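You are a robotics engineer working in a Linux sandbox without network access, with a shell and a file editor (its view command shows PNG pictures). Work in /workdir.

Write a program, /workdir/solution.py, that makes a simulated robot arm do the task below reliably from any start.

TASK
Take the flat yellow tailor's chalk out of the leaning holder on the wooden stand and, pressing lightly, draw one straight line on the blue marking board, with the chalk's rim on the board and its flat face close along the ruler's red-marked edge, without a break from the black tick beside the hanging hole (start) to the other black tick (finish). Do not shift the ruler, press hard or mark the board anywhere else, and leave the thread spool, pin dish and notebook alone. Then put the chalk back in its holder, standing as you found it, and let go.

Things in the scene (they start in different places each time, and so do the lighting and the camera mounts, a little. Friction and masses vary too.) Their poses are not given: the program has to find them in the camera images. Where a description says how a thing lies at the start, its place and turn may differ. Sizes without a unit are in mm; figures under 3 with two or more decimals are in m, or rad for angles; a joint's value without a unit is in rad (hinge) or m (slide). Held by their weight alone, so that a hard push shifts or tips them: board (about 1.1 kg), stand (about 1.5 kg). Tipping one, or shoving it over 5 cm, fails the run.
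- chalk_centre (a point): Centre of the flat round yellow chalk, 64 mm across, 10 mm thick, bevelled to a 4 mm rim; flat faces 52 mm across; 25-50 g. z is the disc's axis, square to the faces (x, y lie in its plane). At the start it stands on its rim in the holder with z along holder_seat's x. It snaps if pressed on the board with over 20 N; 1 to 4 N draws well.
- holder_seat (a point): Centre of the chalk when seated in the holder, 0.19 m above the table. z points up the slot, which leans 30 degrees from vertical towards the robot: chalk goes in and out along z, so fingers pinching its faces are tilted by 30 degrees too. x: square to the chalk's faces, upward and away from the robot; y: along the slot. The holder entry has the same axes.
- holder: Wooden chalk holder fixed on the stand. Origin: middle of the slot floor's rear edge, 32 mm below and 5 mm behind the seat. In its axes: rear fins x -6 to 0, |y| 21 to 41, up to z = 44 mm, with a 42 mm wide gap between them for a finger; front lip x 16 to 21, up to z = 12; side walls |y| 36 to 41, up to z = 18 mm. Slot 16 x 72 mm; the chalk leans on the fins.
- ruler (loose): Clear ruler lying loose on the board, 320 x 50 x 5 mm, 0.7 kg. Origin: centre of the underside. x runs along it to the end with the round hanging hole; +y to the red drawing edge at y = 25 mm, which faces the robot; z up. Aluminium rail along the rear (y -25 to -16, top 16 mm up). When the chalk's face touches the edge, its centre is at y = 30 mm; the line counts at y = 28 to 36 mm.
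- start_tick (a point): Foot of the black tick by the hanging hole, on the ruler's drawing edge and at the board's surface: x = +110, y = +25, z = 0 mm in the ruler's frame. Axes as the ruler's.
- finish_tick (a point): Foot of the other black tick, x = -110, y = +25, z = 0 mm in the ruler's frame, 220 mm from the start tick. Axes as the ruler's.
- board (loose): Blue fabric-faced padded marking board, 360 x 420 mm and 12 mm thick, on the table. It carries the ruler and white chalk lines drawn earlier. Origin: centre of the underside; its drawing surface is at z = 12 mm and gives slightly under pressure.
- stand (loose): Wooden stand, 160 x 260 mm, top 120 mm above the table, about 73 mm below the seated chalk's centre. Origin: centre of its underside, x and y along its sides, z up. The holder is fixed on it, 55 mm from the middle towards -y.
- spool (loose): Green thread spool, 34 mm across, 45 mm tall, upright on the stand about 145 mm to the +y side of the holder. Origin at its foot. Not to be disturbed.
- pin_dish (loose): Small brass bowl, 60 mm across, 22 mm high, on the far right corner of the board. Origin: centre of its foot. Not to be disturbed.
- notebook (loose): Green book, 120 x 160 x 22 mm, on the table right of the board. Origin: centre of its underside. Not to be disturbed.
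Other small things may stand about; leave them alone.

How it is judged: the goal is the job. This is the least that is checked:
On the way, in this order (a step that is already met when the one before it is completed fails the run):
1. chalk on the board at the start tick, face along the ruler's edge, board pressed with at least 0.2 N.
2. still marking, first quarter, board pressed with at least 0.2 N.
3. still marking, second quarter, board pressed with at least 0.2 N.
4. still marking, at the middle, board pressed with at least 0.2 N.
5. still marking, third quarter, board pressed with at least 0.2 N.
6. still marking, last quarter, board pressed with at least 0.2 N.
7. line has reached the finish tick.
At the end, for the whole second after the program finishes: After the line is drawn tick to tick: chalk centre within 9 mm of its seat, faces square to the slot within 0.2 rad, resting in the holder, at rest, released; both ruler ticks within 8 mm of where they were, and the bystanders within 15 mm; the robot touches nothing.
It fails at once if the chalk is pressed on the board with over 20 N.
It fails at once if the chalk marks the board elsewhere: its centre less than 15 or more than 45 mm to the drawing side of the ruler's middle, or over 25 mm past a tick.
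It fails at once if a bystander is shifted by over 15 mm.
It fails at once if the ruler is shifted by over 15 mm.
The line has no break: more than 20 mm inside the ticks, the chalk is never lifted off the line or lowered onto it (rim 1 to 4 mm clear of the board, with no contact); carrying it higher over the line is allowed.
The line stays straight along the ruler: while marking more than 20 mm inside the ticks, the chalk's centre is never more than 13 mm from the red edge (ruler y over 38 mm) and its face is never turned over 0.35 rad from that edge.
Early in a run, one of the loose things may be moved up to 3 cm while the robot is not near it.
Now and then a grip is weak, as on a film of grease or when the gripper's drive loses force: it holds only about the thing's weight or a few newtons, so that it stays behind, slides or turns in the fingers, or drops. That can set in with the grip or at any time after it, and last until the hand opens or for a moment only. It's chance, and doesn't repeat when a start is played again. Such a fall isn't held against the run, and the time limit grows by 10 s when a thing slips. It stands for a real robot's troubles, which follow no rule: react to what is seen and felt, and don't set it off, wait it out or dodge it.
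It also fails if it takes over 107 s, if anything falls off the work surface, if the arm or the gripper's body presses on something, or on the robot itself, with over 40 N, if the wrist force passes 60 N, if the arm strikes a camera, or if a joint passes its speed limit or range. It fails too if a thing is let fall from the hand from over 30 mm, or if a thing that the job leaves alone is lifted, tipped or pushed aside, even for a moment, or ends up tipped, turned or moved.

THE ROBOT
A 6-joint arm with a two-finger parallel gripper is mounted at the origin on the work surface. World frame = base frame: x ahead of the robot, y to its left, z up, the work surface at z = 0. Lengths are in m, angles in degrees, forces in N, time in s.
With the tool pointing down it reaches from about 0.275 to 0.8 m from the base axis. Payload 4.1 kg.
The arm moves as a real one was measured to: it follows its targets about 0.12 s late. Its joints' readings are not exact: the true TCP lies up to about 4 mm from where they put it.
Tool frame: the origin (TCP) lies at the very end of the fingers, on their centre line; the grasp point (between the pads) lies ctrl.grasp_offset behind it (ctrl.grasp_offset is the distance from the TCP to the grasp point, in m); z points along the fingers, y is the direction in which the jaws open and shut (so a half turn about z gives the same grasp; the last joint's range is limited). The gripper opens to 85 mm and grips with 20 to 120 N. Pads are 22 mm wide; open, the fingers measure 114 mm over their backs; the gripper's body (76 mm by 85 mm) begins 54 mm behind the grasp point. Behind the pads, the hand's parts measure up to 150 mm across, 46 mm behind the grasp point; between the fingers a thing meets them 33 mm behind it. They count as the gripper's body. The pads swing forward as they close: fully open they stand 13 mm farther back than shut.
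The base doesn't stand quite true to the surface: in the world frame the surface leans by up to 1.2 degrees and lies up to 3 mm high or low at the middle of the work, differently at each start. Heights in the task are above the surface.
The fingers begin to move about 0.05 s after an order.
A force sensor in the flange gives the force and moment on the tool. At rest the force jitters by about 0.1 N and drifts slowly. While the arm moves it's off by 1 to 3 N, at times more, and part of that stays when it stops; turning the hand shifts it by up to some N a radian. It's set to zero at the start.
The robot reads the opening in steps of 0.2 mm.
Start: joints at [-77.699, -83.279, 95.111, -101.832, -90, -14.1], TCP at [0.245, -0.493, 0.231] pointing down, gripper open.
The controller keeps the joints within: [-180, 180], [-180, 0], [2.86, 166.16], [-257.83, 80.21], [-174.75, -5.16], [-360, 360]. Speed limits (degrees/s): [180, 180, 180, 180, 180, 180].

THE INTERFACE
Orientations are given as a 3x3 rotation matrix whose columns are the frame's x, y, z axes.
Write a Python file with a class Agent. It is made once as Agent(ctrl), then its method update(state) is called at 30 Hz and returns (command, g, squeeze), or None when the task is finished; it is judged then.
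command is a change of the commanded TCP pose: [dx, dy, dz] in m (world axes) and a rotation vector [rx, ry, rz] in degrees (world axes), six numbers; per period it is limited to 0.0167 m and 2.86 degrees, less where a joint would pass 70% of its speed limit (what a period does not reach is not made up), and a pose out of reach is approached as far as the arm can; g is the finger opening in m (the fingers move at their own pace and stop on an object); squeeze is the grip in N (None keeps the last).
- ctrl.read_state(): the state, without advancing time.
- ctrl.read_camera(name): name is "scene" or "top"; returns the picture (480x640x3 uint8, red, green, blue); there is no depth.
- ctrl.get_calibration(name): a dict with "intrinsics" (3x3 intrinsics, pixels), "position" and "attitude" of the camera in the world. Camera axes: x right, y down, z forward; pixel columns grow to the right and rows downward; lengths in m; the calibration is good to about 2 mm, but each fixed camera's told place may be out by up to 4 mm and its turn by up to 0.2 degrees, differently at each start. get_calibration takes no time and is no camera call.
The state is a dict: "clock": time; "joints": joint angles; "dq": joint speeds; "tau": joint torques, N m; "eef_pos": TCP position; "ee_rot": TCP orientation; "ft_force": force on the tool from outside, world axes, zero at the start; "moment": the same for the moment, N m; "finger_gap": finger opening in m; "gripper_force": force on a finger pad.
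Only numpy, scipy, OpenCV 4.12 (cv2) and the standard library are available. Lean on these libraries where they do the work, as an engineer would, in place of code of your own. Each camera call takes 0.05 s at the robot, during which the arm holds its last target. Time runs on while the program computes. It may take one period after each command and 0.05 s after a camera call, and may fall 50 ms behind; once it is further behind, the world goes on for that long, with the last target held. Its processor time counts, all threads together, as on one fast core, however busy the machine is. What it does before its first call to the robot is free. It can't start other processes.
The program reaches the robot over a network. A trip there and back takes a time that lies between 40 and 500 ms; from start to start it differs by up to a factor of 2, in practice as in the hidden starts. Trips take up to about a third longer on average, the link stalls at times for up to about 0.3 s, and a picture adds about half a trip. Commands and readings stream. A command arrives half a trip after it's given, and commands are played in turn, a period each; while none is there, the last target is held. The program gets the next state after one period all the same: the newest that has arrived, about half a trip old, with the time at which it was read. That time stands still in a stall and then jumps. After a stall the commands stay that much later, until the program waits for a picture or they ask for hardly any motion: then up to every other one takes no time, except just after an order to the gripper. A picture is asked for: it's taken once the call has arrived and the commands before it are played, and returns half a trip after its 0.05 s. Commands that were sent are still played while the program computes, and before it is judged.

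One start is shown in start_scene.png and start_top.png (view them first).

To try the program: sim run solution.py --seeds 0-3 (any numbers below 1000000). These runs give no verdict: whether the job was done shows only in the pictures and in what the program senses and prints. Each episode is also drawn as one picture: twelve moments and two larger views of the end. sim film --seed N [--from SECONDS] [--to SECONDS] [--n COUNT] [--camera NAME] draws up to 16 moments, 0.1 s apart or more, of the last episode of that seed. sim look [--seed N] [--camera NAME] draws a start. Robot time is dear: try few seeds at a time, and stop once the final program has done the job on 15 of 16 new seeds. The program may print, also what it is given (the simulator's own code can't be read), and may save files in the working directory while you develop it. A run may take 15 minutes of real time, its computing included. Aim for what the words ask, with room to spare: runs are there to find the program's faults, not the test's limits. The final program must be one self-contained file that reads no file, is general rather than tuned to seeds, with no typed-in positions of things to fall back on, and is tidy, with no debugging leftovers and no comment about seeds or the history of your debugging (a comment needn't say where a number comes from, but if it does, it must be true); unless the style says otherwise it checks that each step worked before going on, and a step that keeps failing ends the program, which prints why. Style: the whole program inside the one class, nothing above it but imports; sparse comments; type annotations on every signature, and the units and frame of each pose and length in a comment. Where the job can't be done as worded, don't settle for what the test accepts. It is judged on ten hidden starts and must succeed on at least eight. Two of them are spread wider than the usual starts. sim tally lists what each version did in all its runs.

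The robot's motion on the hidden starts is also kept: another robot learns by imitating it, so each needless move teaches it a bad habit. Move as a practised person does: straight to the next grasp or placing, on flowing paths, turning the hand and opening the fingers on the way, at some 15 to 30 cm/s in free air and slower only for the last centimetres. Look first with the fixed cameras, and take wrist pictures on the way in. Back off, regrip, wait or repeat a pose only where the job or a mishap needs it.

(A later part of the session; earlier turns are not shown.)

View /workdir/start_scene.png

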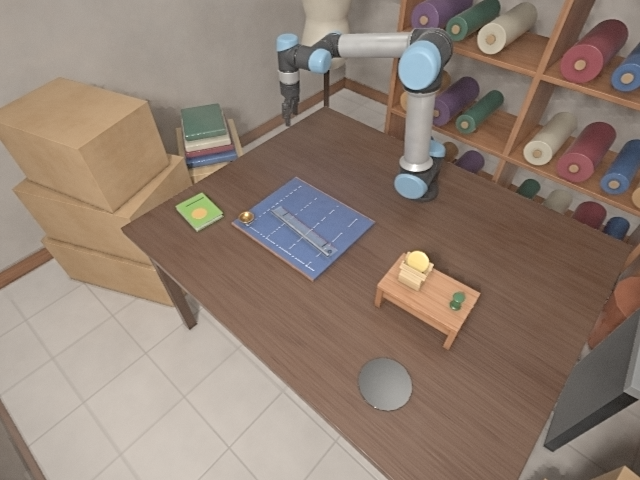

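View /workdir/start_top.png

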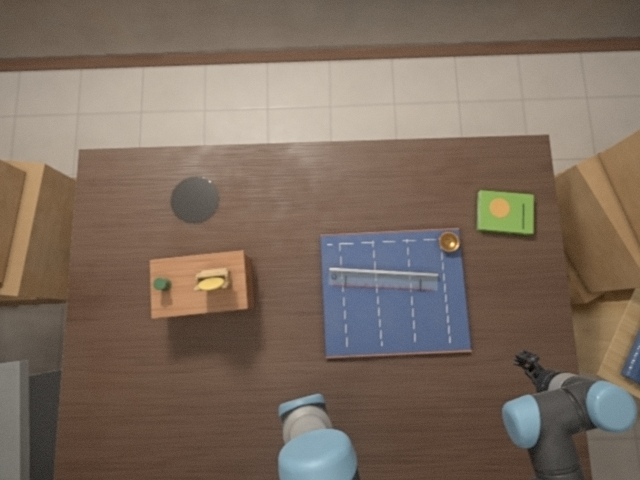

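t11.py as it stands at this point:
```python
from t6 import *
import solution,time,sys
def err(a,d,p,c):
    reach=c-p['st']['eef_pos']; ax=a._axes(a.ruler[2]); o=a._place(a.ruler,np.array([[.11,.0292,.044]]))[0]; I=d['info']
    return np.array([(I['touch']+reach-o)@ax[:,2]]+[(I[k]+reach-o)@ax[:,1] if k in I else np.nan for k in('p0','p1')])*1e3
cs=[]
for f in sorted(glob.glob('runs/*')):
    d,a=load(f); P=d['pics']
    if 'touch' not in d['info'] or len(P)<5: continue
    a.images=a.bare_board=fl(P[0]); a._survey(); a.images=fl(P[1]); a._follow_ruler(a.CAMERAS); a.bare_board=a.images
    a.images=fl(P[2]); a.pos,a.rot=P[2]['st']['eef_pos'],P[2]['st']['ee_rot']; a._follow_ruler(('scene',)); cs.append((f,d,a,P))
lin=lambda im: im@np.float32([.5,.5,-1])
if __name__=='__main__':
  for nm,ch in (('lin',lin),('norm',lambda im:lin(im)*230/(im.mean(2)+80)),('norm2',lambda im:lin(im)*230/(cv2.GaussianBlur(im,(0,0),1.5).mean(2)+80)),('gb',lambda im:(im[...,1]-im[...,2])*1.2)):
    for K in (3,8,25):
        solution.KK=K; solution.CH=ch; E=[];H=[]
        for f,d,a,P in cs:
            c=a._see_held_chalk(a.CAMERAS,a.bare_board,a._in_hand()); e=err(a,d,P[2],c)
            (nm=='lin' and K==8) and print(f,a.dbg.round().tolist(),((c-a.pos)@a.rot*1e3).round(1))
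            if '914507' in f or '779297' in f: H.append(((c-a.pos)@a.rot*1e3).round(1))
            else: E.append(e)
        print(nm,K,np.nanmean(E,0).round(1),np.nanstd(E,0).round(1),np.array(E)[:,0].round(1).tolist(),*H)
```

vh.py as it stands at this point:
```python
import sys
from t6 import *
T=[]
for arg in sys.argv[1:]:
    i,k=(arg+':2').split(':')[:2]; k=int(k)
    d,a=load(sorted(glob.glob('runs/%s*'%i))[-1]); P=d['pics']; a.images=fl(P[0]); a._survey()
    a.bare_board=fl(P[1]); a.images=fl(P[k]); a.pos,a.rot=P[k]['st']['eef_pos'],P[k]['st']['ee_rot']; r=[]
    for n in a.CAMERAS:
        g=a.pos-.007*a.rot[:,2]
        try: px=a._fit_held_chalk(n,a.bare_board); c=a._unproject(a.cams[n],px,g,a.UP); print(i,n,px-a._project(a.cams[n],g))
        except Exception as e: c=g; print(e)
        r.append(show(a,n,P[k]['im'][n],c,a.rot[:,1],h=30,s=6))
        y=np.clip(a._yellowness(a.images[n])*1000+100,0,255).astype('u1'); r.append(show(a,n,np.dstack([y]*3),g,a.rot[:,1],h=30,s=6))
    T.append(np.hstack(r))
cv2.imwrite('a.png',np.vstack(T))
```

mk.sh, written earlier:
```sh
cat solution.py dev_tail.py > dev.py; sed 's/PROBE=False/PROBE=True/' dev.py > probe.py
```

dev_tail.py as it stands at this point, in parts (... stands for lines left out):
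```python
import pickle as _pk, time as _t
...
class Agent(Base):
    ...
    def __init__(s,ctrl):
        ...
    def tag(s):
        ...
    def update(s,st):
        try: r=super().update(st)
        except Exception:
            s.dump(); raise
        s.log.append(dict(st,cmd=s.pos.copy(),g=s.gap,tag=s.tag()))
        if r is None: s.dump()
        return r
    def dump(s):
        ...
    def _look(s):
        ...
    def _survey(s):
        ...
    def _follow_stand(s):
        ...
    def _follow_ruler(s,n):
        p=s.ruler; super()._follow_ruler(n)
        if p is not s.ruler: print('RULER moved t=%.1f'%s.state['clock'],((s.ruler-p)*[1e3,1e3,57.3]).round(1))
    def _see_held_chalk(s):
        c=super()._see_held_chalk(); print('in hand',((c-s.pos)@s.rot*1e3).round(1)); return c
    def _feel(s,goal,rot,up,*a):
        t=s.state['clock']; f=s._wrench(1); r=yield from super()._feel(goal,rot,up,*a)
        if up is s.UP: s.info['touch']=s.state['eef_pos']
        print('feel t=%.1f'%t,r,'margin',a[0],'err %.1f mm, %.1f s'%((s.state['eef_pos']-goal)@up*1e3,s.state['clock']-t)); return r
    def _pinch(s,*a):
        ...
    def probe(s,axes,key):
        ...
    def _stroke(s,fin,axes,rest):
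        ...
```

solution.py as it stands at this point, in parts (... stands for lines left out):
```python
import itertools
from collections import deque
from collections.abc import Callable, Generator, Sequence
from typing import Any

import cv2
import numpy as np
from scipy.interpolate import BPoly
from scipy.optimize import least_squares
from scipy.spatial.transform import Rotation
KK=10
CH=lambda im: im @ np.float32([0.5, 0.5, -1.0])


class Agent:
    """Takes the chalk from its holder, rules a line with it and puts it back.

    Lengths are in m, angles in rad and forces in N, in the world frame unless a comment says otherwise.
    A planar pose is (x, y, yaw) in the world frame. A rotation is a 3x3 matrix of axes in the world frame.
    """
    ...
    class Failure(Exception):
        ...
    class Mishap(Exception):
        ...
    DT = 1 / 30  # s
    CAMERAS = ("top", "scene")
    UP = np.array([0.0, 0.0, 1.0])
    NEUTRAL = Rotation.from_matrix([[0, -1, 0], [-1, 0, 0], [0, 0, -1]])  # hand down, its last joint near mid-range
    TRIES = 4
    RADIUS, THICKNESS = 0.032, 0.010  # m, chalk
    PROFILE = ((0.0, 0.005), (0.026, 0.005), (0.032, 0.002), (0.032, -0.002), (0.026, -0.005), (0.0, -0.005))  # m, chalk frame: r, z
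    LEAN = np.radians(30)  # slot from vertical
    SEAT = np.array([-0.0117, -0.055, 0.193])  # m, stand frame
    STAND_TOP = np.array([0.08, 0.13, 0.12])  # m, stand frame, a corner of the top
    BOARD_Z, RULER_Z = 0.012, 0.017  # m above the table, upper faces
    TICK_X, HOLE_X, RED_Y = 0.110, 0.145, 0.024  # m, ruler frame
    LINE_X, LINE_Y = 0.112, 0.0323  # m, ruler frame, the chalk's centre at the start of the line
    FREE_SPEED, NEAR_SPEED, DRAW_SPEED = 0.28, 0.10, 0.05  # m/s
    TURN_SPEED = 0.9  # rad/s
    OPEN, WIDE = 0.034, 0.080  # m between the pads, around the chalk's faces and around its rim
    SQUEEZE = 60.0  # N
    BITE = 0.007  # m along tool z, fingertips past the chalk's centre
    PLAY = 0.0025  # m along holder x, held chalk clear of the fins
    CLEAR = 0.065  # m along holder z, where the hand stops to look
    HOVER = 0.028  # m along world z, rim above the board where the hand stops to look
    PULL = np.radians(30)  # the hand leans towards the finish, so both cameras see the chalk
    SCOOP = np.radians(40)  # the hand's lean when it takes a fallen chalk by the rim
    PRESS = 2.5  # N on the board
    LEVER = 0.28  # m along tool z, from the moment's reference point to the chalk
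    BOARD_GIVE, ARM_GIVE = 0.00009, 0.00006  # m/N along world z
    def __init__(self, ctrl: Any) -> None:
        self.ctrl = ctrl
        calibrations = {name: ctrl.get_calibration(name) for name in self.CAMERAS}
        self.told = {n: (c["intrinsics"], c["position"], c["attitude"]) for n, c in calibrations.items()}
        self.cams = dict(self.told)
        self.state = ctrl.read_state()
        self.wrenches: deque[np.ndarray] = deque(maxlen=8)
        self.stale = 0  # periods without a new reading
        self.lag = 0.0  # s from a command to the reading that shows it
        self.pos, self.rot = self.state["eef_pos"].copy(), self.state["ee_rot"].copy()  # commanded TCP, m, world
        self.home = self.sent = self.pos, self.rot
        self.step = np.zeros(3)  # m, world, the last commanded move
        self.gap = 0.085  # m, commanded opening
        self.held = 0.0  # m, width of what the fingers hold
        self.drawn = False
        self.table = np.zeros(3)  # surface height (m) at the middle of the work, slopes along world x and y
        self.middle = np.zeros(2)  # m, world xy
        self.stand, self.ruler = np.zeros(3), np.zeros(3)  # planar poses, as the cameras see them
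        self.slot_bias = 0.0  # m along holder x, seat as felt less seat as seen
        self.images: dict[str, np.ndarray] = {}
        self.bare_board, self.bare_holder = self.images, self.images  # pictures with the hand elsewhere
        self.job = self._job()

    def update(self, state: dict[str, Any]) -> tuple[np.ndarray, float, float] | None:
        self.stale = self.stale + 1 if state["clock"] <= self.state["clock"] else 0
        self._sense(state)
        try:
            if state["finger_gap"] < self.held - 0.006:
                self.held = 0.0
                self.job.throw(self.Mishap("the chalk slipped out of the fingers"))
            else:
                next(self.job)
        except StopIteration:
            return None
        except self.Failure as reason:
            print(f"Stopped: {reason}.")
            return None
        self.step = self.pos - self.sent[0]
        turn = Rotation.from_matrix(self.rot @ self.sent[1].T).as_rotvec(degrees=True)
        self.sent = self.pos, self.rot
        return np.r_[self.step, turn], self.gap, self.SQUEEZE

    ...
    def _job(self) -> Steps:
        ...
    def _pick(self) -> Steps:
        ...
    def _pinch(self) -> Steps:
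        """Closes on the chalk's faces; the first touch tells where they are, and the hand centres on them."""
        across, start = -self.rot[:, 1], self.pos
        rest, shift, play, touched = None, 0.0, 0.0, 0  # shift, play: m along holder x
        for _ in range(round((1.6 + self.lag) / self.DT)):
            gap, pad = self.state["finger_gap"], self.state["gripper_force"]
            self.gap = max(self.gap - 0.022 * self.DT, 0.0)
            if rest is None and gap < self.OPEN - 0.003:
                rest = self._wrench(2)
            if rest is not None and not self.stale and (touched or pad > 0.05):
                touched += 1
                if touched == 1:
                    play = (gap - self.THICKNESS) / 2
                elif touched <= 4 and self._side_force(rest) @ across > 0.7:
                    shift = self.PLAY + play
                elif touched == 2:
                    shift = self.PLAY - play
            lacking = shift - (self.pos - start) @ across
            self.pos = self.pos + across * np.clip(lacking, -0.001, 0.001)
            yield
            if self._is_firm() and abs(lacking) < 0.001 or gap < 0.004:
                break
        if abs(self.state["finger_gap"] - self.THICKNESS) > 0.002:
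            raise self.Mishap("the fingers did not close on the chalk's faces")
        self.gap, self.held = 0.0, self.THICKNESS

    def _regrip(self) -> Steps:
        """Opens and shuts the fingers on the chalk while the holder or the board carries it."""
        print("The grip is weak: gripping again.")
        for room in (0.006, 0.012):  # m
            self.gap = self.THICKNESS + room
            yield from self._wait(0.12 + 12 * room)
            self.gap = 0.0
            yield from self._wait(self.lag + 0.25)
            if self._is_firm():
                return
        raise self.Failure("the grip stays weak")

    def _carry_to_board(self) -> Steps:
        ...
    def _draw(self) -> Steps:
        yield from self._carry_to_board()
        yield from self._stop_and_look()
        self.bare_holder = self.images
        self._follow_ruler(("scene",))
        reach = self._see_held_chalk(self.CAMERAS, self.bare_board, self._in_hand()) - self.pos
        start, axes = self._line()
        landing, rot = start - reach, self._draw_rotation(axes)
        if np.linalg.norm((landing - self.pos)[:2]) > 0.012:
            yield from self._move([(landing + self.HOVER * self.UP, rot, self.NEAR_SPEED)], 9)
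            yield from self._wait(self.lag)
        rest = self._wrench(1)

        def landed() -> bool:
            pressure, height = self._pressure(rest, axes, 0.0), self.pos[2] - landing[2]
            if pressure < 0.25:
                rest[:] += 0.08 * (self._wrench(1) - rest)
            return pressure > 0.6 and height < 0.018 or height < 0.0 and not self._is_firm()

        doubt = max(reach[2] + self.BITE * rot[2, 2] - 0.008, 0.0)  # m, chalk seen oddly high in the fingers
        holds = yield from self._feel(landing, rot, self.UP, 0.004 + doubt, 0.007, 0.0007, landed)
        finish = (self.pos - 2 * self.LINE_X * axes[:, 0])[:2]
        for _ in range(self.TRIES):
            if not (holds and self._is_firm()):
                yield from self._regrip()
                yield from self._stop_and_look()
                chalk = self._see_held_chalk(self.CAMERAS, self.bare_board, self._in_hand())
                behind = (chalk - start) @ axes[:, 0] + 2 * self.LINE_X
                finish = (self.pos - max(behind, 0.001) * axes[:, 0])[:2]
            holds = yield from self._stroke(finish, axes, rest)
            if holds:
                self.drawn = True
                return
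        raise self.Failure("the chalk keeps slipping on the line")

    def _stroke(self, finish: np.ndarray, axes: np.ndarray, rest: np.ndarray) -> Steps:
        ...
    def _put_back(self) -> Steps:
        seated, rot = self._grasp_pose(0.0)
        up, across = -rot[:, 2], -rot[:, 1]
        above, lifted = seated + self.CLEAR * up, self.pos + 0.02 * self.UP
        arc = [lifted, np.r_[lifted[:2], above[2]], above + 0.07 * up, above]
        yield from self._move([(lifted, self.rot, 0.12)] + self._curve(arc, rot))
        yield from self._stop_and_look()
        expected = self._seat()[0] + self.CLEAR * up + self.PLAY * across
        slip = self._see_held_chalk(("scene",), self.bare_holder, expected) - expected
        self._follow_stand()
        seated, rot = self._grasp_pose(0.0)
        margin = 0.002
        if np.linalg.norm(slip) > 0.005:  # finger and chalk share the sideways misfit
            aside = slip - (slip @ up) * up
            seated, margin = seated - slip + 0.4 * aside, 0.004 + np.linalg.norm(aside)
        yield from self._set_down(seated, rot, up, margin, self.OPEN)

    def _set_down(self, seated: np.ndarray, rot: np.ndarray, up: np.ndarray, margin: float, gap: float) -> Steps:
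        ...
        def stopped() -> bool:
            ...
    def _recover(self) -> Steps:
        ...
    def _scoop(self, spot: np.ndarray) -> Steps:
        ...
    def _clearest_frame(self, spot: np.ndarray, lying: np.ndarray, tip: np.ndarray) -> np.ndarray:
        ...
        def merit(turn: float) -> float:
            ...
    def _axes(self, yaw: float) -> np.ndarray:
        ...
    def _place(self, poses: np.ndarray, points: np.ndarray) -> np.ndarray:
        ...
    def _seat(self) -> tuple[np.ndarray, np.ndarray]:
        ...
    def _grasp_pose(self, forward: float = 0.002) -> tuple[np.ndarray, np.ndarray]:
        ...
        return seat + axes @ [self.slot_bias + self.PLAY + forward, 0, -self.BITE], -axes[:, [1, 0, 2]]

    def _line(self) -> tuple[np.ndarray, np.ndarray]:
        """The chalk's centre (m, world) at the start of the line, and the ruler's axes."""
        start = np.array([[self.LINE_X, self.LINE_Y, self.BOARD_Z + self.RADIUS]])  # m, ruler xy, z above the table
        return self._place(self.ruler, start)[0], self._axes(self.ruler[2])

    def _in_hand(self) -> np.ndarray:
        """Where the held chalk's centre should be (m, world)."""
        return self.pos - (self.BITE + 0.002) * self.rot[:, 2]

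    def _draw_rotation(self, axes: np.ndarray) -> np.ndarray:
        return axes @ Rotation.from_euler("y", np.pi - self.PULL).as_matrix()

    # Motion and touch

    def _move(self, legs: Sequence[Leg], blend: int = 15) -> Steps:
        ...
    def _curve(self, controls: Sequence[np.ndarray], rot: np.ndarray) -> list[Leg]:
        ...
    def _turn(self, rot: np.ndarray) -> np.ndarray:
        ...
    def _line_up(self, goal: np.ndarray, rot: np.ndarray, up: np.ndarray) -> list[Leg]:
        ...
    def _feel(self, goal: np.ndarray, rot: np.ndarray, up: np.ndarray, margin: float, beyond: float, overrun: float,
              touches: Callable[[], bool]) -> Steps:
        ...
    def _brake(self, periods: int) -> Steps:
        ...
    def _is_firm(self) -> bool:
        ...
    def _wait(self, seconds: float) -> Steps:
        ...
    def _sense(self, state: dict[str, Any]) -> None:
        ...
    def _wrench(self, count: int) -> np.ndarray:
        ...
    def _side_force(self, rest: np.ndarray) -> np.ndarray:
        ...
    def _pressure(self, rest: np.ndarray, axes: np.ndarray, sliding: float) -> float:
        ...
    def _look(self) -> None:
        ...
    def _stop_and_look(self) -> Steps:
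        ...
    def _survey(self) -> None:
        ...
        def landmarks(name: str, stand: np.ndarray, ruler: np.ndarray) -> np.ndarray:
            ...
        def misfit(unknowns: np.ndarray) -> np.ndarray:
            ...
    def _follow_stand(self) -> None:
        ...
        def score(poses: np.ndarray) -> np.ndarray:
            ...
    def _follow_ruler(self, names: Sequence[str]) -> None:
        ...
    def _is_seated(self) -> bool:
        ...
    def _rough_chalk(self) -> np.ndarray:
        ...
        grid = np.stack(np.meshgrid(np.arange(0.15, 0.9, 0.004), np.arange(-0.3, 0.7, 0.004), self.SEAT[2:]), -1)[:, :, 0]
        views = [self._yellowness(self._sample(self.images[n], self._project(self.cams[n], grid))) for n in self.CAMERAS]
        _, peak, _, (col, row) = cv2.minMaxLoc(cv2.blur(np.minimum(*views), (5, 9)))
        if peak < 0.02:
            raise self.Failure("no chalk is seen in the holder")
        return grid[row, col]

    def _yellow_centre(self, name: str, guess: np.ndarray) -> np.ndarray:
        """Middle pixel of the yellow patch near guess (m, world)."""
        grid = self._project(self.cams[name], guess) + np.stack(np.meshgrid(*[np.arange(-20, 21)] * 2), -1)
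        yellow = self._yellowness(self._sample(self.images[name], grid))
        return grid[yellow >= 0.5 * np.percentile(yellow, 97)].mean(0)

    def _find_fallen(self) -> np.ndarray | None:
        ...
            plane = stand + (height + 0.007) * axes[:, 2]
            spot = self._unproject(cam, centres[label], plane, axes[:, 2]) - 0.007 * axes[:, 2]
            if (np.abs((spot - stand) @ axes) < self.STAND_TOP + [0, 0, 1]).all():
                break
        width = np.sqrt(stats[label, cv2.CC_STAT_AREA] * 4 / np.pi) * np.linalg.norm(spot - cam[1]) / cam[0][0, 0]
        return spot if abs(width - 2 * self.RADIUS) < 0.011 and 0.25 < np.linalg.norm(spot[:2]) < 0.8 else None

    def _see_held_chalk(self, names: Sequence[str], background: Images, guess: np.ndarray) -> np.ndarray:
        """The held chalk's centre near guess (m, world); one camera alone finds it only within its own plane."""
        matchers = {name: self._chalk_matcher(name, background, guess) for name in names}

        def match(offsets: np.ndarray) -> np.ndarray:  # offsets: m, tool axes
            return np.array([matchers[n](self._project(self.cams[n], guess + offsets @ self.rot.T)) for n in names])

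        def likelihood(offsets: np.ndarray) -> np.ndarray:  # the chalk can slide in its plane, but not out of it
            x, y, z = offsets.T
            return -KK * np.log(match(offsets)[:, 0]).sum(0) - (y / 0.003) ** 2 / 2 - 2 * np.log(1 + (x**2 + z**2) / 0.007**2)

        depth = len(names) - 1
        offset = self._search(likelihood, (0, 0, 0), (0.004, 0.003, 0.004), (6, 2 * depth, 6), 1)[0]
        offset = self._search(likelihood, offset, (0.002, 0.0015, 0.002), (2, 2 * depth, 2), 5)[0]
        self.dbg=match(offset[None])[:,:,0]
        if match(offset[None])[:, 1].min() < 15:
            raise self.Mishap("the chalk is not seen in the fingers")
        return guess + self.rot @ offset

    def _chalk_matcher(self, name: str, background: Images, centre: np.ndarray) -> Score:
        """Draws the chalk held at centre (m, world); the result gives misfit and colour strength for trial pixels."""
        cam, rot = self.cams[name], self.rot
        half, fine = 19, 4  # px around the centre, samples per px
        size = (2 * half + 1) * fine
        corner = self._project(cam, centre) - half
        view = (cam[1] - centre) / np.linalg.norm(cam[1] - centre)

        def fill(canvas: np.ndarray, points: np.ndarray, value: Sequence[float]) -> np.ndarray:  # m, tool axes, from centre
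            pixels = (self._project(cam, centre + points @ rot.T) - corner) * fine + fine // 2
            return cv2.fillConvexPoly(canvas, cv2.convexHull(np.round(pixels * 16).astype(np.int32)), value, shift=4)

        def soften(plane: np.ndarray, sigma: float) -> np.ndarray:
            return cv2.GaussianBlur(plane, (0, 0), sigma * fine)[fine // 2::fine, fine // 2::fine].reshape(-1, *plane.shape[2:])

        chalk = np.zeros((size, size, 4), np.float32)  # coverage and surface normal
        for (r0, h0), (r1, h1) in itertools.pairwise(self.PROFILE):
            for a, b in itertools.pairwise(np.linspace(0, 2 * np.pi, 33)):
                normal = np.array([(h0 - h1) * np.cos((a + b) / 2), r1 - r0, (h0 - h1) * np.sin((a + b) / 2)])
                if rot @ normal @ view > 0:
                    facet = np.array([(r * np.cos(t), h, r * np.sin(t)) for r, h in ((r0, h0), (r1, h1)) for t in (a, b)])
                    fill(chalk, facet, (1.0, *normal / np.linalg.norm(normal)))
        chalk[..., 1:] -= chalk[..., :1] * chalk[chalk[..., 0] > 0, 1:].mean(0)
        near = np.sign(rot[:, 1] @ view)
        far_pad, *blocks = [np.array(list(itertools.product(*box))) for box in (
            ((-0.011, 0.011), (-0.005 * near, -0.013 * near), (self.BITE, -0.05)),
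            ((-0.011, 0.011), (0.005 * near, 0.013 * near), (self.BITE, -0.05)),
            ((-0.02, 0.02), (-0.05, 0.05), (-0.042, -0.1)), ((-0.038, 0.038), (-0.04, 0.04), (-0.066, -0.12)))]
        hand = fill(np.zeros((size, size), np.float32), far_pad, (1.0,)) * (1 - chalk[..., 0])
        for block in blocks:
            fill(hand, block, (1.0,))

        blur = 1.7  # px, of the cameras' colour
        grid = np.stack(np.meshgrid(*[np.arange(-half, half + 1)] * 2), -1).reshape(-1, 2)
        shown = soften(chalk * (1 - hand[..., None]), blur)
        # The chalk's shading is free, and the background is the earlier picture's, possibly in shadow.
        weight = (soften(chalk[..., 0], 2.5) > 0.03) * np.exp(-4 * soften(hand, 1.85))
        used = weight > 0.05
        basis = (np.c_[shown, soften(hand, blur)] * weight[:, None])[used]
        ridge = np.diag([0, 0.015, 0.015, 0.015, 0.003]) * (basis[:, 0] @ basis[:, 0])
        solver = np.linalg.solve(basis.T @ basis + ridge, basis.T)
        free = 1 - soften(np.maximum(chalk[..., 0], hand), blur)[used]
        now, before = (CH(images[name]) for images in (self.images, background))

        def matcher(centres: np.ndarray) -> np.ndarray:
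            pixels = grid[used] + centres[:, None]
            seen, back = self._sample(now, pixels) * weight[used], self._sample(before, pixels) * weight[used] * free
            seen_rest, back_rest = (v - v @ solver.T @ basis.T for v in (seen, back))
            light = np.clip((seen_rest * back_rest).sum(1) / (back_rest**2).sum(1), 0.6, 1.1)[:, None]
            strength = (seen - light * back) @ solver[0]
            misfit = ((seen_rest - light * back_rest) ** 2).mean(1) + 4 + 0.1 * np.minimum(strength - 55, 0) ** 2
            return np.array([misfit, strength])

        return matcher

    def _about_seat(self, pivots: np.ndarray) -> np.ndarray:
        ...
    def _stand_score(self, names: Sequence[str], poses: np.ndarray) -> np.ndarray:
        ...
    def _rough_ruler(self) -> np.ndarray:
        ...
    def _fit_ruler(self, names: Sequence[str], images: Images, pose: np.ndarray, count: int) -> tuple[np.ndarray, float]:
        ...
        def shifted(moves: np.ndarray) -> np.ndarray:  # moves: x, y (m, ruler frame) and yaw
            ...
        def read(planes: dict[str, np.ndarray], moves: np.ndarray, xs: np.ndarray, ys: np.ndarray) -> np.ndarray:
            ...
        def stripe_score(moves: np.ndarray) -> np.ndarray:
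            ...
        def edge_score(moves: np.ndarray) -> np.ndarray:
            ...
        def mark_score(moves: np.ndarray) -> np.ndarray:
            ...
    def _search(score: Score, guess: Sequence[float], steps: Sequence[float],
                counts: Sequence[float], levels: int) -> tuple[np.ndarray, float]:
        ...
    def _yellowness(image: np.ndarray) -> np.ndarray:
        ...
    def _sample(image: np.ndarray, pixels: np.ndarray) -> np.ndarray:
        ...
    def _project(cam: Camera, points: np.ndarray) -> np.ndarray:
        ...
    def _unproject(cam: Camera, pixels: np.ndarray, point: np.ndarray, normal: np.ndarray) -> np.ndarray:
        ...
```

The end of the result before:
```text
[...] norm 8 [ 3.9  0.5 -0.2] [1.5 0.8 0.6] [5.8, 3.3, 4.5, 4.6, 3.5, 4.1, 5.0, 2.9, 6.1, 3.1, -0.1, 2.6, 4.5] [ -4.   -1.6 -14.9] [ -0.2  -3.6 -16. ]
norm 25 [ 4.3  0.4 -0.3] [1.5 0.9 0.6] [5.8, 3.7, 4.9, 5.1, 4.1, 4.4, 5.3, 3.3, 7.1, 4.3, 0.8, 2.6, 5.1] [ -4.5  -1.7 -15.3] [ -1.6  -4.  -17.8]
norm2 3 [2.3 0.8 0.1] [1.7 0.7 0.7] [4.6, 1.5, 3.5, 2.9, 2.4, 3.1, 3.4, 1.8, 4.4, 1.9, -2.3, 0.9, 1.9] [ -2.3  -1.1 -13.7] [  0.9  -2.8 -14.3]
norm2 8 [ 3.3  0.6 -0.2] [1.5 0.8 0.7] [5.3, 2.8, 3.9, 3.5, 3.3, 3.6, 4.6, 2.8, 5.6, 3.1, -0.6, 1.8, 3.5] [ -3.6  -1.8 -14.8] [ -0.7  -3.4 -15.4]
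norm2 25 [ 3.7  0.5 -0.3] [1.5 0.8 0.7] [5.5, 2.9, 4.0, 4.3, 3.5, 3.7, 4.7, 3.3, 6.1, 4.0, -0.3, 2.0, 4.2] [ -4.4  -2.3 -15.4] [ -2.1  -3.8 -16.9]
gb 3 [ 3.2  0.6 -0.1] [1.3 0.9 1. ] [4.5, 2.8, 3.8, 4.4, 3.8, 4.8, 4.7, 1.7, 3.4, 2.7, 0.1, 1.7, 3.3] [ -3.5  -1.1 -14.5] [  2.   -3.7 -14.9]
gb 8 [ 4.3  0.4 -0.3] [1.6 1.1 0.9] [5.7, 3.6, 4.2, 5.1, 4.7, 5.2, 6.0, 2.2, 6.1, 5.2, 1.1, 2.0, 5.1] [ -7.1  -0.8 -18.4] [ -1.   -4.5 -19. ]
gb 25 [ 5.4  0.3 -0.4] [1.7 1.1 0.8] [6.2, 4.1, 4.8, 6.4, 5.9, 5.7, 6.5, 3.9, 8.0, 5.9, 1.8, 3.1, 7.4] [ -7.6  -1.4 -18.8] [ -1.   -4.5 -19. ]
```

```bash
cd /workdir; sed -i 's/0.1 \* np.minimum(strength - 55, 0)/0.3 * np.minimum(strength - 28, 0)/' solution.py; OMP_NUM_THREADS=1 python3 t11.py; cat > vh.py <<'E'
import sys
from t11 import *
solution.KK=8
T=[]
for f,d,a,P in cs:
    if len(sys.argv)>1 and not any(k in f for k in sys.argv[1:]): continue
    c=a._see_held_chalk(a.CAMERAS,a.bare_board,a._in_hand())
    o=np.hstack([show(a,n,P[2]['im'][n],c,a.rot[:,1],h=22,s=5) for n in a.CAMERAS]); cv2.putText(o,f[5:11]+' %.1f'%err(a,d,P[2],c)[0],(2,12),0,.5,(0,255,255)); T.append(o)
T+=[T[0]*0]*(-len(T)%4); cv2.imwrite('a.png',np.vstack([np.hstack(T[i:i+4]) for i in range(0,len(T),4)]))
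E
python3 vh.py
```

View /workdir/a.png

```text
lin 3 [ 0.8  0.5 -0.2] [1.3 0.6 1. ] [0.9, -0.4, -0.2, 2.2, 0.6, 2.9, 2.0, -0.4, 1.5, 1.8, -2.0, 0.9, 0.1] [ -0.8  -1.7 -11.1] [  1.   -2.  -10.3]
runs/112276_215787.pkl [[6.0, 66.0], [6.0, 44.0]] [ -3.1  -2.1 -15.6]
runs/121497_215447.pkl [[6.0, 73.0], [6.0, 41.0]] [ -1.5   0.8 -10.8]
runs/255004_216116.pkl [[7.0, 27.0], [6.0, 39.0]] [  0.5  -1.8 -11.5]
runs/409093_216116.pkl [[9.0, 67.0], [6.0, 52.0]] [ 0.3  0.6 -9.3]
runs/490251_215438.pkl [[5.0, 53.0], [8.0, 43.0]] [  0.3  -1.3 -11.5]
runs/618683_215845.pkl [[5.0, 73.0], [7.0, 53.0]] [-3.  -4.1 -6.7]
runs/627790_215437.pkl [[8.0, 83.0], [9.0, 43.0]] [  0.4   0.5 -11.1]
runs/661412_215786.pkl [[5.0, 56.0], [8.0, 36.0]] [ 0.6 -1.1 -8.6]
runs/720415_215785.pkl [[8.0, 49.0], [7.0, 35.0]] [-1.3 -0.2 -9.2]
runs/765817_215786.pkl [[6.0, 42.0], [12.0, 73.0]] [ -3.2   0.9 -13.3]
runs/779297_216116.pkl [[11.0, 47.0], [9.0, 39.0]] [ -1.9  -2.2 -12.8]
runs/824464_215438.pkl [[5.0, 54.0], [7.0, 63.0]] [ -4.   -3.7 -12.9]
runs/914507_216116.pkl [[11.0, 49.0], [8.0, 31.0]] [  0.5  -3.  -11.3]
runs/941474_216180.pkl [[6.0, 48.0], [8.0, 58.0]] [-1.8 -1.8 -9.9]
runs/983923_216166.pkl [[5.0, 52.0], [10.0, 46.0]] [-1.5 -3.3 -9.6]
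lin 8 [ 1.6  0.3 -0.4] [1.2 0.6 0.9] [2.9, 0.3, 0.3, 2.2, 1.1, 3.4, 2.6, -0.4, 1.5, 3.7, 0.4, 1.4, 0.9] [ -1.9  -2.2 -12.8] [  0.5  -3.  -11.3]
lin 25 [ 1.8  0.2 -0.6] [1.3 0.7 0.9] [3.3, 0.3, 0.3, 2.2, 1.8, 3.3, 2.6, -0.7, 2.5, 4.0, 1.0, 1.4, 1.4] [ -2.6  -2.4 -13.6] [  0.   -3.5 -12.3]
norm 3 [ 1.4  0.5 -0.2] [1.4 0.8 0.8] [2.5, 0.7, -0.2, 2.1, 1.6, 3.6, 1.9, 0.9, 2.2, 3.1, -1.7, 1.1, 0.2] [ -1.6  -1.1 -12.4] [  0.   -2.2 -11.5]
norm 8 [ 2.1  0.4 -0.4] [1.4 0.9 0.8] [4.1, 1.3, 0.3, 2.8, 2.0, 3.7, 2.3, 1.0, 3.3, 4.1, -0.1, 2.0, 0.6] [ -2.8  -1.5 -13.3] [ -0.2  -3.1 -12.6]
norm 25 [ 2.9  0.3 -0.4] [1.4 0.9 0.8] [4.6, 1.4, 3.7, 3.9, 2.6, 4.3, 2.4, 1.0, 4.1, 4.7, 0.6, 3.0, 1.4] [ -4.   -1.9 -14.9] [ -1.1  -3.7 -13.4]
norm2 3 [ 1.1  0.6 -0.1] [1.4 0.8 0.9] [2.4, 0.0, -0.4, 2.2, 1.4, 3.1, 1.9, 0.9, 2.4, 1.9, -2.3, 0.8, 0.2] [ -1.4  -1.2 -12.1] [  0.4  -2.1 -11.1]
norm2 8 [ 1.8  0.4 -0.3] [1.4 0.9 1. ] [3.6, 0.7, 0.2, 2.1, 1.7, 3.6, 2.2, 1.0, 3.4, 3.6, -0.6, 1.2, 0.6] [ -3.   -2.  -13.9] [ -0.1  -2.9 -12.3]
norm2 25 [ 2.4  0.3 -0.4] [1.4 1.  1. ] [4.1, 0.9, 3.6, 2.8, 2.1, 3.6, 2.2, 1.0, 3.7, 4.2, -0.3, 2.0, 1.0] [ -3.6  -2.2 -14.6] [ -1.1  -3.7 -13.4]
gb 3 [ 1.1  0.5 -0.2] [1.1 0.5 0.9] [0.9, -0.4, 0.5, 2.4, 0.9, 3.3, 1.8, -0.0, 1.7, 2.4, -0.2, 0.9, 0.3] [ -0.6  -1.5 -11.6] [  0.9  -2.  -10.8]
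gb 8 [ 2.   0.3 -0.5] [1.3 0.7 0.9] [2.8, 0.3, 0.6, 3.7, 1.7, 3.2, 2.3, 0.1, 3.5, 3.7, 1.1, 1.4, 1.0] [ -2.6  -2.3 -13.6] [  0.1  -2.8 -11.4]
gb 25 [ 2.5  0.1 -0.6] [1.5 0.8 1.1] [3.4, 0.3, 1.1, 4.1, 2.4, 3.5, 2.6, 0.1, 5.3, 4.0, 1.8, 1.8, 2.4] [ -4.1  -2.7 -15. ] [ -0.7  -3.7 -12.4]
```

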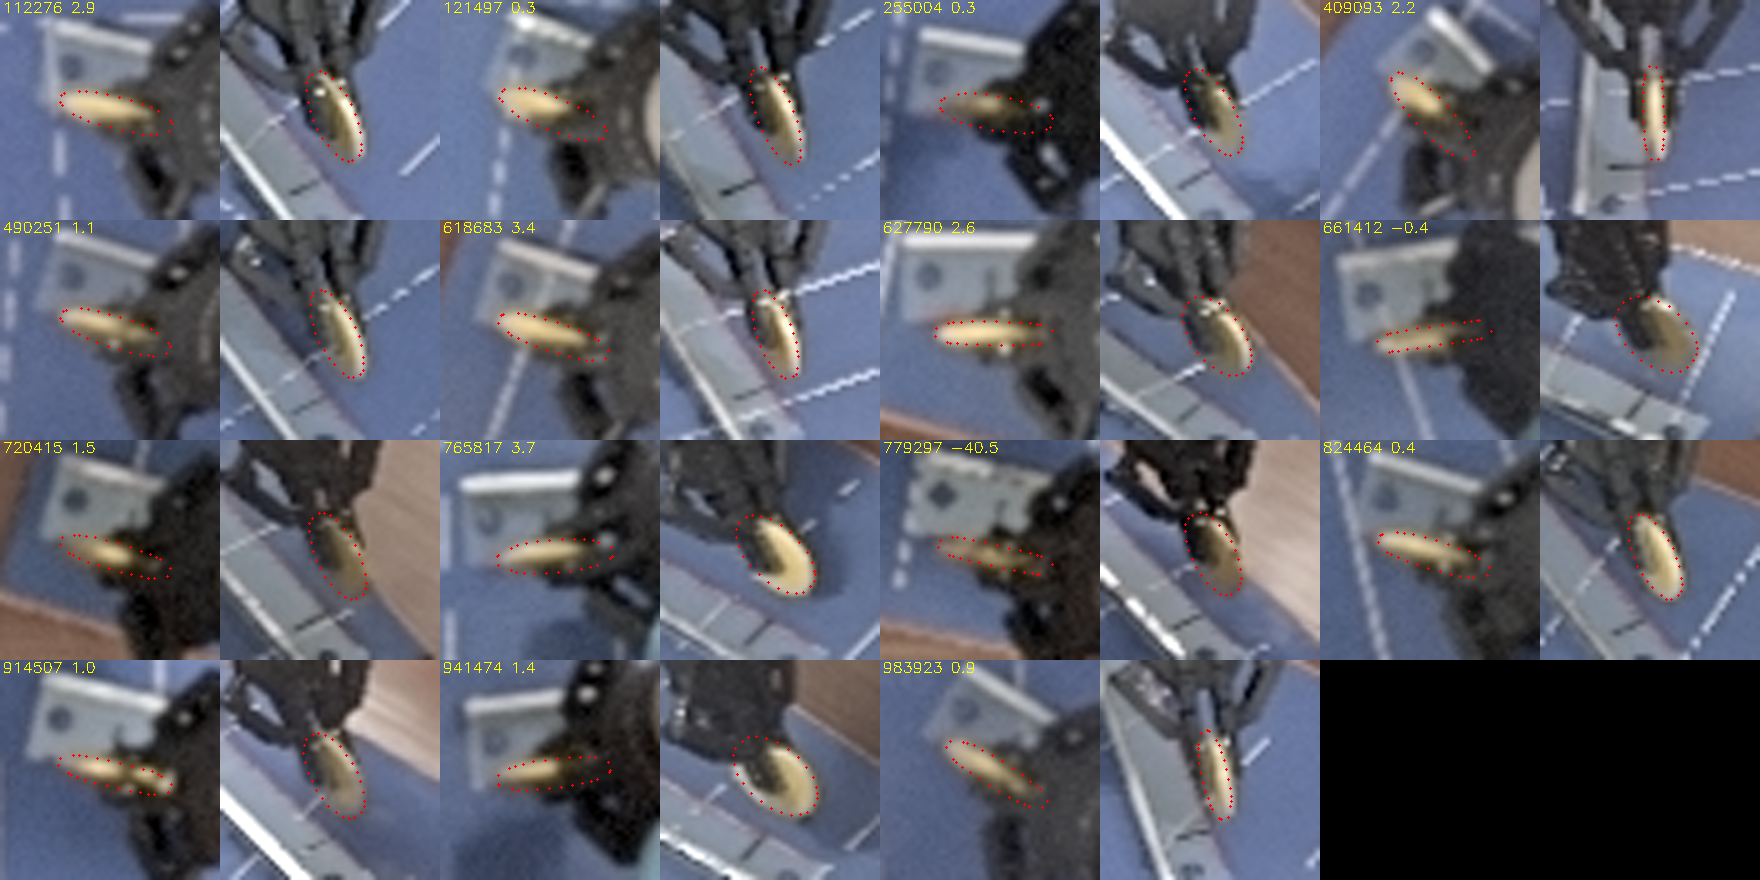

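```bash
cd /workdir; python3 - <<'E'
s=open('/workdir/solution.py').read()
def rep(a,b):
    global s
    assert s.count(a)==1,a
    s=s.replace(a,b)
rep("KK=10\nCH=lambda im: im @ np.float32([0.5, 0.5, -1.0])\n","")
rep("-KK *","-6 *"); rep("CH(images[name])","images[name] @ np.float32([0.5, 0.5, -1.0])")
rep("        self.dbg=match(offset[None])[:,:,0]\n","")
rep("0.3 * np.minimum(strength - 28, 0)","0.4 * np.minimum(strength - 25, 0)")
rep('''        if match(offset[None])[:, 1].min() < 15:
            raise self.Mishap("the chalk is not seen in the fingers")
        return guess + self.rot @ offset
''','''        return guess + self.rot @ offset if match(offset[None])[:, 1].max() > 20 else None
''')
rep("guess: np.ndarray) -> np.ndarray:\n        \"\"\"The held chalk's centre","guess: np.ndarray) -> np.ndarray | None:\n        \"\"\"The held chalk's centre")
rep("reach = self._see_held_chalk(self.CAMERAS, self.bare_board, self._in_hand()) - self.pos","reach = self._chalk_over_board() - self.pos")
rep("chalk = self._see_held_chalk(self.CAMERAS, self.bare_board, self._in_hand())\n                behind = (chalk - start)","behind = (self._chalk_over_board() - start)")
rep('''    def _in_hand(self) -> np.ndarray:
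        """Where the held chalk's centre should be (m, world)."""
        return self.pos - (self.BITE + 0.002) * self.rot[:, 2]

''','')
rep('''    def _see_held_chalk(''','''    def _chalk_over_board(self) -> np.ndarray:
        """The held chalk's centre (m, world) as both cameras see it, so their errors cancel against the ruler's."""
        centre = self._see_held_chalk(self.CAMERAS, self.bare_board, self.pos - (self.BITE + 0.002) * self.rot[:, 2])
        if centre is None:
            raise self.Mishap("the chalk is not seen in the fingers")
        return centre

    def _see_held_chalk(''')
rep('''        slip = self._see_held_chalk(("scene",), self.bare_holder, expected) - expected
''','''        centre = self._see_held_chalk(("scene",), self.bare_holder, expected)
''')
rep('''        margin = 0.002
        if np.linalg.norm(slip) > 0.005:  # finger and chalk share the sideways misfit
            aside = slip - (slip @ up) * up
''','''        margin = 0.02 if centre is None else 0.002
        if centre is not None and np.linalg.norm(slip := centre - expected) > 0.005:
            aside = slip - (slip @ up) * up  # finger and chalk share the sideways misfit
''')
rep('''        holds = yield from self._feel(landing, rot, self.UP, 0.004 + doubt, 0.007, 0.0007, landed)
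        finish = (self.pos - 2 * self.LINE_X * axes[:, 0])[:2]
''','''        if not (yield from self._feel(landing, rot, self.UP, 0.0035 + doubt, 0.012, 0.0007, landed)):
            raise self.Mishap("the chalk did not press on the board")
        finish, holds = (self.pos - 2 * self.LINE_X * axes[:, 0])[:2], True
''')
rep("(0.006, 0.012):  # m","(0.006, 0.012, 0.02):  # m")
open('/workdir/solution.py','w').write(s)
d=open('/workdir/dev_tail.py').read()
d=d.replace('''def _see_held_chalk(s):
        c=super()._see_held_chalk(); print('in hand',((c-s.pos)@s.rot*1e3).round(1)); return c''','''def _see_held_chalk(s,n,b,g):
        c=super()._see_held_chalk(n,b,g); print('in hand' if len(n)>1 else 'slip',None if c is None else ((c-(s.pos if len(n)>1 else g))@s.rot*1e3).round(1)); return c''')
d=d.replace("'margin',a[0],","'margin %.1f'%(a[0]*1e3),")
d=d.replace("        if r is None: s.dump()","""        if r is None:
            s.dump(); H=[l for l in s.log if l['tag'] in('_carry_to_board','_feel','_stroke','_put_back') and l['g']==0 and l['gripper_force']<45]
            if H: print('WEAK %.1f-%.1f min %.0f'%(H[0]['clock'],H[-1]['clock'],min(l['gripper_force'] for l in H)))""")
open('/workdir/dev_tail.py','w').write(d)
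E
cat > t12.py <<'E'
from t11 import *
rng=np.random.default_rng(1)
for f,d,a,P in cs:
    t=time.process_time(); c=a._chalk_over_board(); t=time.process_time()-t; e=[]
    for k in range(5):
        th=rng.uniform(0,6.28); g=a.pos+a.rot@[.018*np.cos(th),0,-.009+.018*np.sin(th)]
        e.append(np.linalg.norm(a._see_held_chalk(a.CAMERAS,a.bare_board,g)-c)*1e3)
    z=err(a,d,P[2],c).round(1); o=None
    if len(P)==5 and '914507' not in f:
        a.images=fl(P[3]); a.pos,a.rot=P[3]['st']['eef_pos'],P[3]['st']['ee_rot']; s,ax=a._seat()
        G=[l for l in d['log'] if l['tag']=='_pinch'][-1]['cmd']; ex=s+a.pos-G+ax[:,0]*.0025
        o=[((a._see_held_chalk(('scene',),fl(P[2]),ex+ax@v)-ex)@ax*1e3).round(1)[1:].tolist() for v in ([0,0,0],[0,.012,.01],[0,-.01,-.015])]
    print(f[5:11],round(t,2),z,np.round(e,1),o)
E
OMP_NUM_THREADS=1 python3 t12.py
```

```text
112276 0.07 [ 2.7  1.  -0.2] [1.  0.2 0.5 0.3 0.4] [[-0.6, 3.3], [-0.4, 4.0], [-0.5, 3.5]]
121497 0.06 [-0.1  0.8 -0.1] [0.7 0.8 0.7 1.  0.5] [[-0.1, 1.9], [-0.0, 2.5], [-0.3, 1.7]]
255004 0.1 [-0.9  nan  nan] [1.1 6.7 0.1 0.9 0.2] [[-0.5, 2.1], [-0.1, 2.9], [-0.7, 1.7]]
409093 0.05 [2.2 nan nan] [3.  2.6 1.9 1.9 1. ] [[1.2, -0.5], [1.7, 0.0], [1.1, -1.6]]
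490251 0.06 [ 1.   0.6 -0.2] [2.  0.6 1.5 0.1 0.2] [[-2.1, 1.3], [-2.3, 1.8], [-2.2, 1.1]]
618683 0.07 [ 3.2  0.2 -0.4] [1.  1.4 1.4 1.5 0.6] [[-1.5, -1.1], [-1.4, -0.7], [-1.9, -2.0]]
627790 0.07 [ 2.6  0.4 -0.8] [0.8 0.6 1.2 1.3 1.5] [[-2.8, 0.9], [-2.4, 1.9], [-3.0, 0.3]]
661412 0.06 [-0.4  1.3  0.4] [0.4 1.  0.5 0.1 1.3] [[-0.0, 1.5], [0.1, 1.9], [-0.0, 1.1]]
720415 0.06 [ 1.5 -0.7 -2.6] [ 4.9  1.3 12.2  1.7  1. ] [[0.8, 2.1], [1.2, 3.1], [0.5, 2.0]]
765817 0.07 [ 3.5 -0.3  0.4] [3.9 4.  2.3 0.3 1.2] [[0.5, 3.5], [0.8, 4.1], [0.4, 3.3]]
779297 0.05 [-41.2   nan   nan] [4.4 2.6 0.8 2.7 0.8] None
824464 0.09 [ 0.1 -0.   0.2] [0.9 0.7 0.5 0.4 1.4] [[-1.5, 1.2], [-1.2, 1.7], [-1.7, 0.9]]
914507 0.06 [0.6 nan nan] [0.8 1.9 7.4 3.4 2.6] None
941474 0.07 [1.4 nan nan] [0.6 1.1 0.8 0.5 0.5] [[-0.9, 1.4], [-0.6, 1.9], [-1.1, 1.1]]
983923 0.06 [0.9 nan nan] [13.3  3.   0.5  2.   4.5] [[-1.9, 0.6], [-2.0, 0.7], [-2.0, 0.0]]
```

```bash
cd /workdir; python3 - <<'E'
s=open('/workdir/solution.py').read()
def rep(a,b):
    global s
    assert s.count(a)==1,a
    s=s.replace(a,b)
rep('''        doubt = max(reach[2] + self.BITE * rot[2, 2] - 0.008, 0.0)  # m, chalk seen oddly high in the fingers
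''','''        # A chalk that may have slid is placed less surely, so the slow approach starts this much higher (m).
        doubt = 0.006 if self.weakened else np.clip(np.linalg.norm(reach + self.BITE * rot[:, 2]) - 0.009, 0.0, 0.006)
''')
rep('''        self.drawn = False
''','''        self.weakened = False  # the grip has given way since the fingers last shut
        self.drawn = False
''')
rep('''        self._sense(state)
        try:''','''        self._sense(state)
        self.weakened |= bool(self.held) and not self._is_firm()
        try:''')
rep('''        self.gap, self.held = 0.0, self.THICKNESS
''','''        self.gap, self.held, self.weakened = 0.0, self.THICKNESS, False
''')
rep('''            if self._is_firm():
                return
''','''            if self._is_firm():
                self.weakened = False
                return
''')
rep("margin = 0.02 if centre is None else 0.002","margin = 0.02 if centre is None else 0.006 if self.weakened else 0.002")
rep("seated, margin = seated - slip + 0.4 * aside, 0.004 + np.linalg.norm(aside)","seated, margin = seated - slip + 0.4 * aside, 0.005 + np.linalg.norm(aside)")
open('/workdir/solution.py','w').write(s)
E
cat > force_tail.py <<'E'

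Dev=Agent
class Agent(Dev):
    MODES={'627790':'line','121497':'drop_mid','490251':'drop_late','824464':'drop_back','720415':'drop_early','112276':'lift'}
    fired=False; fake=False; dropping=0
    def update(s,st):
        m=s.MODES.get(s.id); tag=s.tag(); st=dict(st)
        if not s.fired and s.held:
            seat=s._seat()[0]; d=np.linalg.norm(st['eef_pos']-seat)
            if m=='line' and tag=='_stroke' and (st['eef_pos']-s._line()[0])@s._line()[1][:,0]<-.09 or m=='lift' and tag=='_carry_to_board' and np.linalg.norm(s.pos-s._grasp_pose(0)[0])>.003: s.fired=s.fake=True
            if m=='drop_mid' and tag=='_carry_to_board' and d>.11 or m=='drop_early' and tag=='_carry_to_board' and d>.012 or m=='drop_late' and tag=='_carry_to_board' and s.pos[2]<.08 or m=='drop_back' and tag=='_put_back' and s.pos[2]>.07: s.fired=True; s.dropping=5; print('forced drop',st['clock'])
        if s.fake:
            if st['finger_gap']>.012: s.fake=False
            else: st['gripper_force']=20.
        r=super().update(st)
        if s.dropping and r: s.dropping-=1; r=(r[0],.016,r[2])
        return r
E
sh mk.sh; cat dev.py force_tail.py > force.py; sim run force.py --seeds 0-5 | grep -v -e 'drawn,' -e printed
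```

```text
seed 0: ran (31.22 s, 0.25 s of it while the program computed)
  peaks (forces smoothed over 0.04 s; joint_speed as a share of its limit): {'wrist_N': 3.1, 'joint_speed': 0.41}
    id 627790
    lag 0.41 seat [505.8 198.2 196.6] yaw -14.5 ruler [ 498.5 -210.3   88.9] table [ 1.4  1.2 10.5]
    pinch shift 0.2 peak 0.3 N end 0.2
    in hand [  0.6   1.2 -10. ]
    feel t=10.3 True margin 3.5 err 1.8 mm, 3.2 s
    stroke 3.2 s  N(M) 2.4..3.1 mean 2.9  Fz 2.4..3.3 mean 2.9 side -0.0..0.1 slope -0.0058 seen -0.0105
    The grip is weak: gripping again.
    in hand [  3.7   1.2 -10.9]
    stroke 3.4 s  N(M) 2.3..3.0 mean 2.7  Fz 1.9..3.3 mean 2.8 side -0.1..0.1 slope -0.0055 seen -0.0105
    slip [ 3.2 -0.  -1.5]
    feel t=25.5 False margin 2.0 err 1.9 mm, 2.4 s
    Done: the line is drawn and the chalk is back in its holder.
    WEAK 16.5-16.6 min 20
seed 1: ran (60.12 s, 0.49 s of it while the program computed)
  peaks (forces smoothed over 0.04 s; joint_speed as a share of its limit): {'wrist_N': 10.02, 'joint_speed': 0.36}
    id 121497
    lag 0.43 seat [457.6 259.1 194.2] yaw 1.2 ruler [ 635.2 -137.5   68.1] table [ 0.3 -3.6  2.9]
    pinch shift -0.5 peak 0.3 N end 0.2
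    forced drop 9.0167
    Mishap: the chalk slipped out of the fingers.
    feel t=14.3 True margin 8.0 err -5.8 mm, 5.9 s
    feel t=26.0 False margin 6.0 err 1.9 mm, 3.2 s
    pinch shift -2.0 peak 0.3 N end 0.0
    in hand [ -2.5   0.7 -10.8]
    feel t=40.5 True margin 3.5 err 0.3 mm, 4.2 s
    stroke 5.8 s  N(M) 2.2..2.5 mean 2.3  Fz 1.9..2.8 mean 2.3 side -0.1..0.0 slope 0.0075 seen -0.0014
    slip [-0.9  0.  -1.6]
    feel t=54.2 False margin 2.0 err 1.7 mm, 2.4 s
    Done: the line is drawn and the chalk is back in its holder.
    WEAK 9.3-9.5 min 0
seed 2: ran (24.37 s, 0.17 s of it while the program computed)
  peaks (forces smoothed over 0.04 s; joint_speed as a share of its limit): {'wrist_N': 17.33, 'joint_speed': 0.34}
    id 490251
    lag 0.45 seat [556.7 352.7 197.3] yaw -10.3 ruler [ 571.1 -187.3   73. ] table [ 0.7 -1.  13.6]
    pinch shift -2.2 peak 0.2 N end 0.1
    forced drop 10.55
    in hand [14.2 -2.7 12.5]
    feel t=11.8 True margin 9.5 err 5.1 mm, 0.4 s
    stroke 1.9 s  N(M) -4.9..-0.8 mean -2.8  Fz -9.9..2.5 mean -7.5 side -0.6..-0.2 slope 0.0032 seen -0.0127
    The grip is weak: gripping again.
    in hand [14.9 -2.2 14.5]
    stroke 1.6 s  N(M) -3.4..-1.2 mean -2.1  Fz -8.5..-4.5 mean -7.1 side -0.6..-0.3 slope -0.0029 seen -0.0127
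    The grip is weak: gripping again.
    in hand [14.6 -2.2 15. ]
    The grip is weak: gripping again.
    in hand [15.1 -2.1 15.6]
    stroke 1.5 s  N(M) -3.3..-0.8 mean -2.3  Fz -7.9..-4.0 mean -7.0 side -0.6..-0.1 slope -0.0027 seen -0.0127
    Stopped: the chalk keeps slipping on the line.
    WEAK 8.8-11.0 min 0
seed 3: ran (49.23 s, 0.3 s of it while the program computed)
  peaks (forces smoothed over 0.04 s; joint_speed as a share of its limit): {'wrist_N': 12.36, 'joint_speed': 0.4}
    id 824464
    lag 0.44 seat [593.8 184.1 194.2] yaw -0.4 ruler [ 529.4 -245.2   74.5] table [ 0.4 10.   1.9]
    pinch shift -4.8 peak 0.2 N end 0.2
    in hand [ -4.8  -4.5 -12.5]
    feel t=10.8 True margin 3.5 err 1.1 mm, 3.9 s
    stroke 5.9 s  N(M) 2.0..2.7 mean 2.5  Fz 1.8..3.1 mean 2.6 side -0.1..0.0 slope -0.0115 seen -0.0045
    forced drop 21.1667
    Mishap: the chalk slipped out of the fingers.
    feel t=28.7 True margin 8.0 err -9.9 mm, 7.3 s
    feel t=42.7 False margin 6.0 err 1.5 mm, 3.2 s
    Done: the line is drawn and the chalk is back in its holder.
    WEAK 21.5-21.7 min 0
seed 4: ran (51.28 s, 0.47 s of it while the program computed)
  peaks (forces smoothed over 0.04 s; joint_speed as a share of its limit): {'wrist_N': 14.08, 'joint_speed': 0.51}
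    id 720415
    lag 0.38 seat [568.4 190.6 193.2] yaw -0.7 ruler [ 533.5 -160.5   74.7] table [ 0.6 -0.2 -1.9]
    pinch shift 2.3 peak 0.3 N end 0.3
    forced drop 7.8583
    Mishap: the chalk slipped out of the fingers.
    feel t=12.2 True margin 8.0 err -1.8 mm, 4.3 s
    feel t=20.6 False margin 6.0 err 1.5 mm, 2.8 s
    pinch shift 0.7 peak 0.2 N end 0.2
    in hand [-0.4 -0.1 -9.1]
    feel t=33.6 True margin 3.5 err 2.0 mm, 2.9 s
    stroke 5.9 s  N(M) 2.1..2.9 mean 2.6  Fz 2.1..3.4 mean 2.7 side -0.2..-0.0 slope 0.0067 seen 0.0019
    slip [ 1.5 -0.  -0.9]
    feel t=45.9 False margin 2.0 err 1.4 mm, 2.2 s
    Done: the line is drawn and the chalk is back in its holder.
    WEAK 8.1-8.3 min 0
seed 5: ran (30.49 s, 0.06 s of it while the program computed)
  peaks (forces smoothed over 0.04 s; joint_speed as a share of its limit): {'wrist_N': 2.59, 'joint_speed': 0.41}
    id 112276
    lag 0.39 seat [377.2 285.6 196.4] yaw -7.4 ruler [ 569.6 -167.2   75.2] table [ 0.8 -7.8  7.9]
    pinch shift -2.9 peak 0.4 N end 0.2
    The grip is weak: gripping again.
    in hand [ -2.3  -1.8 -15.1]
    feel t=12.6 True margin 3.5 err 2.2 mm, 2.8 s
    stroke 5.7 s  N(M) 1.6..2.5 mean 2.3  Fz 1.4..2.9 mean 2.4 side -0.2..0.1 slope -0.0169 seen -0.0057
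    slip [ 0.4  0.  -3.4]
    feel t=25.1 False margin 2.0 err 1.4 mm, 2.2 s
    Done: the line is drawn and the chalk is back in its holder.
    WEAK 7.6-8.2 min 20
6 run
```

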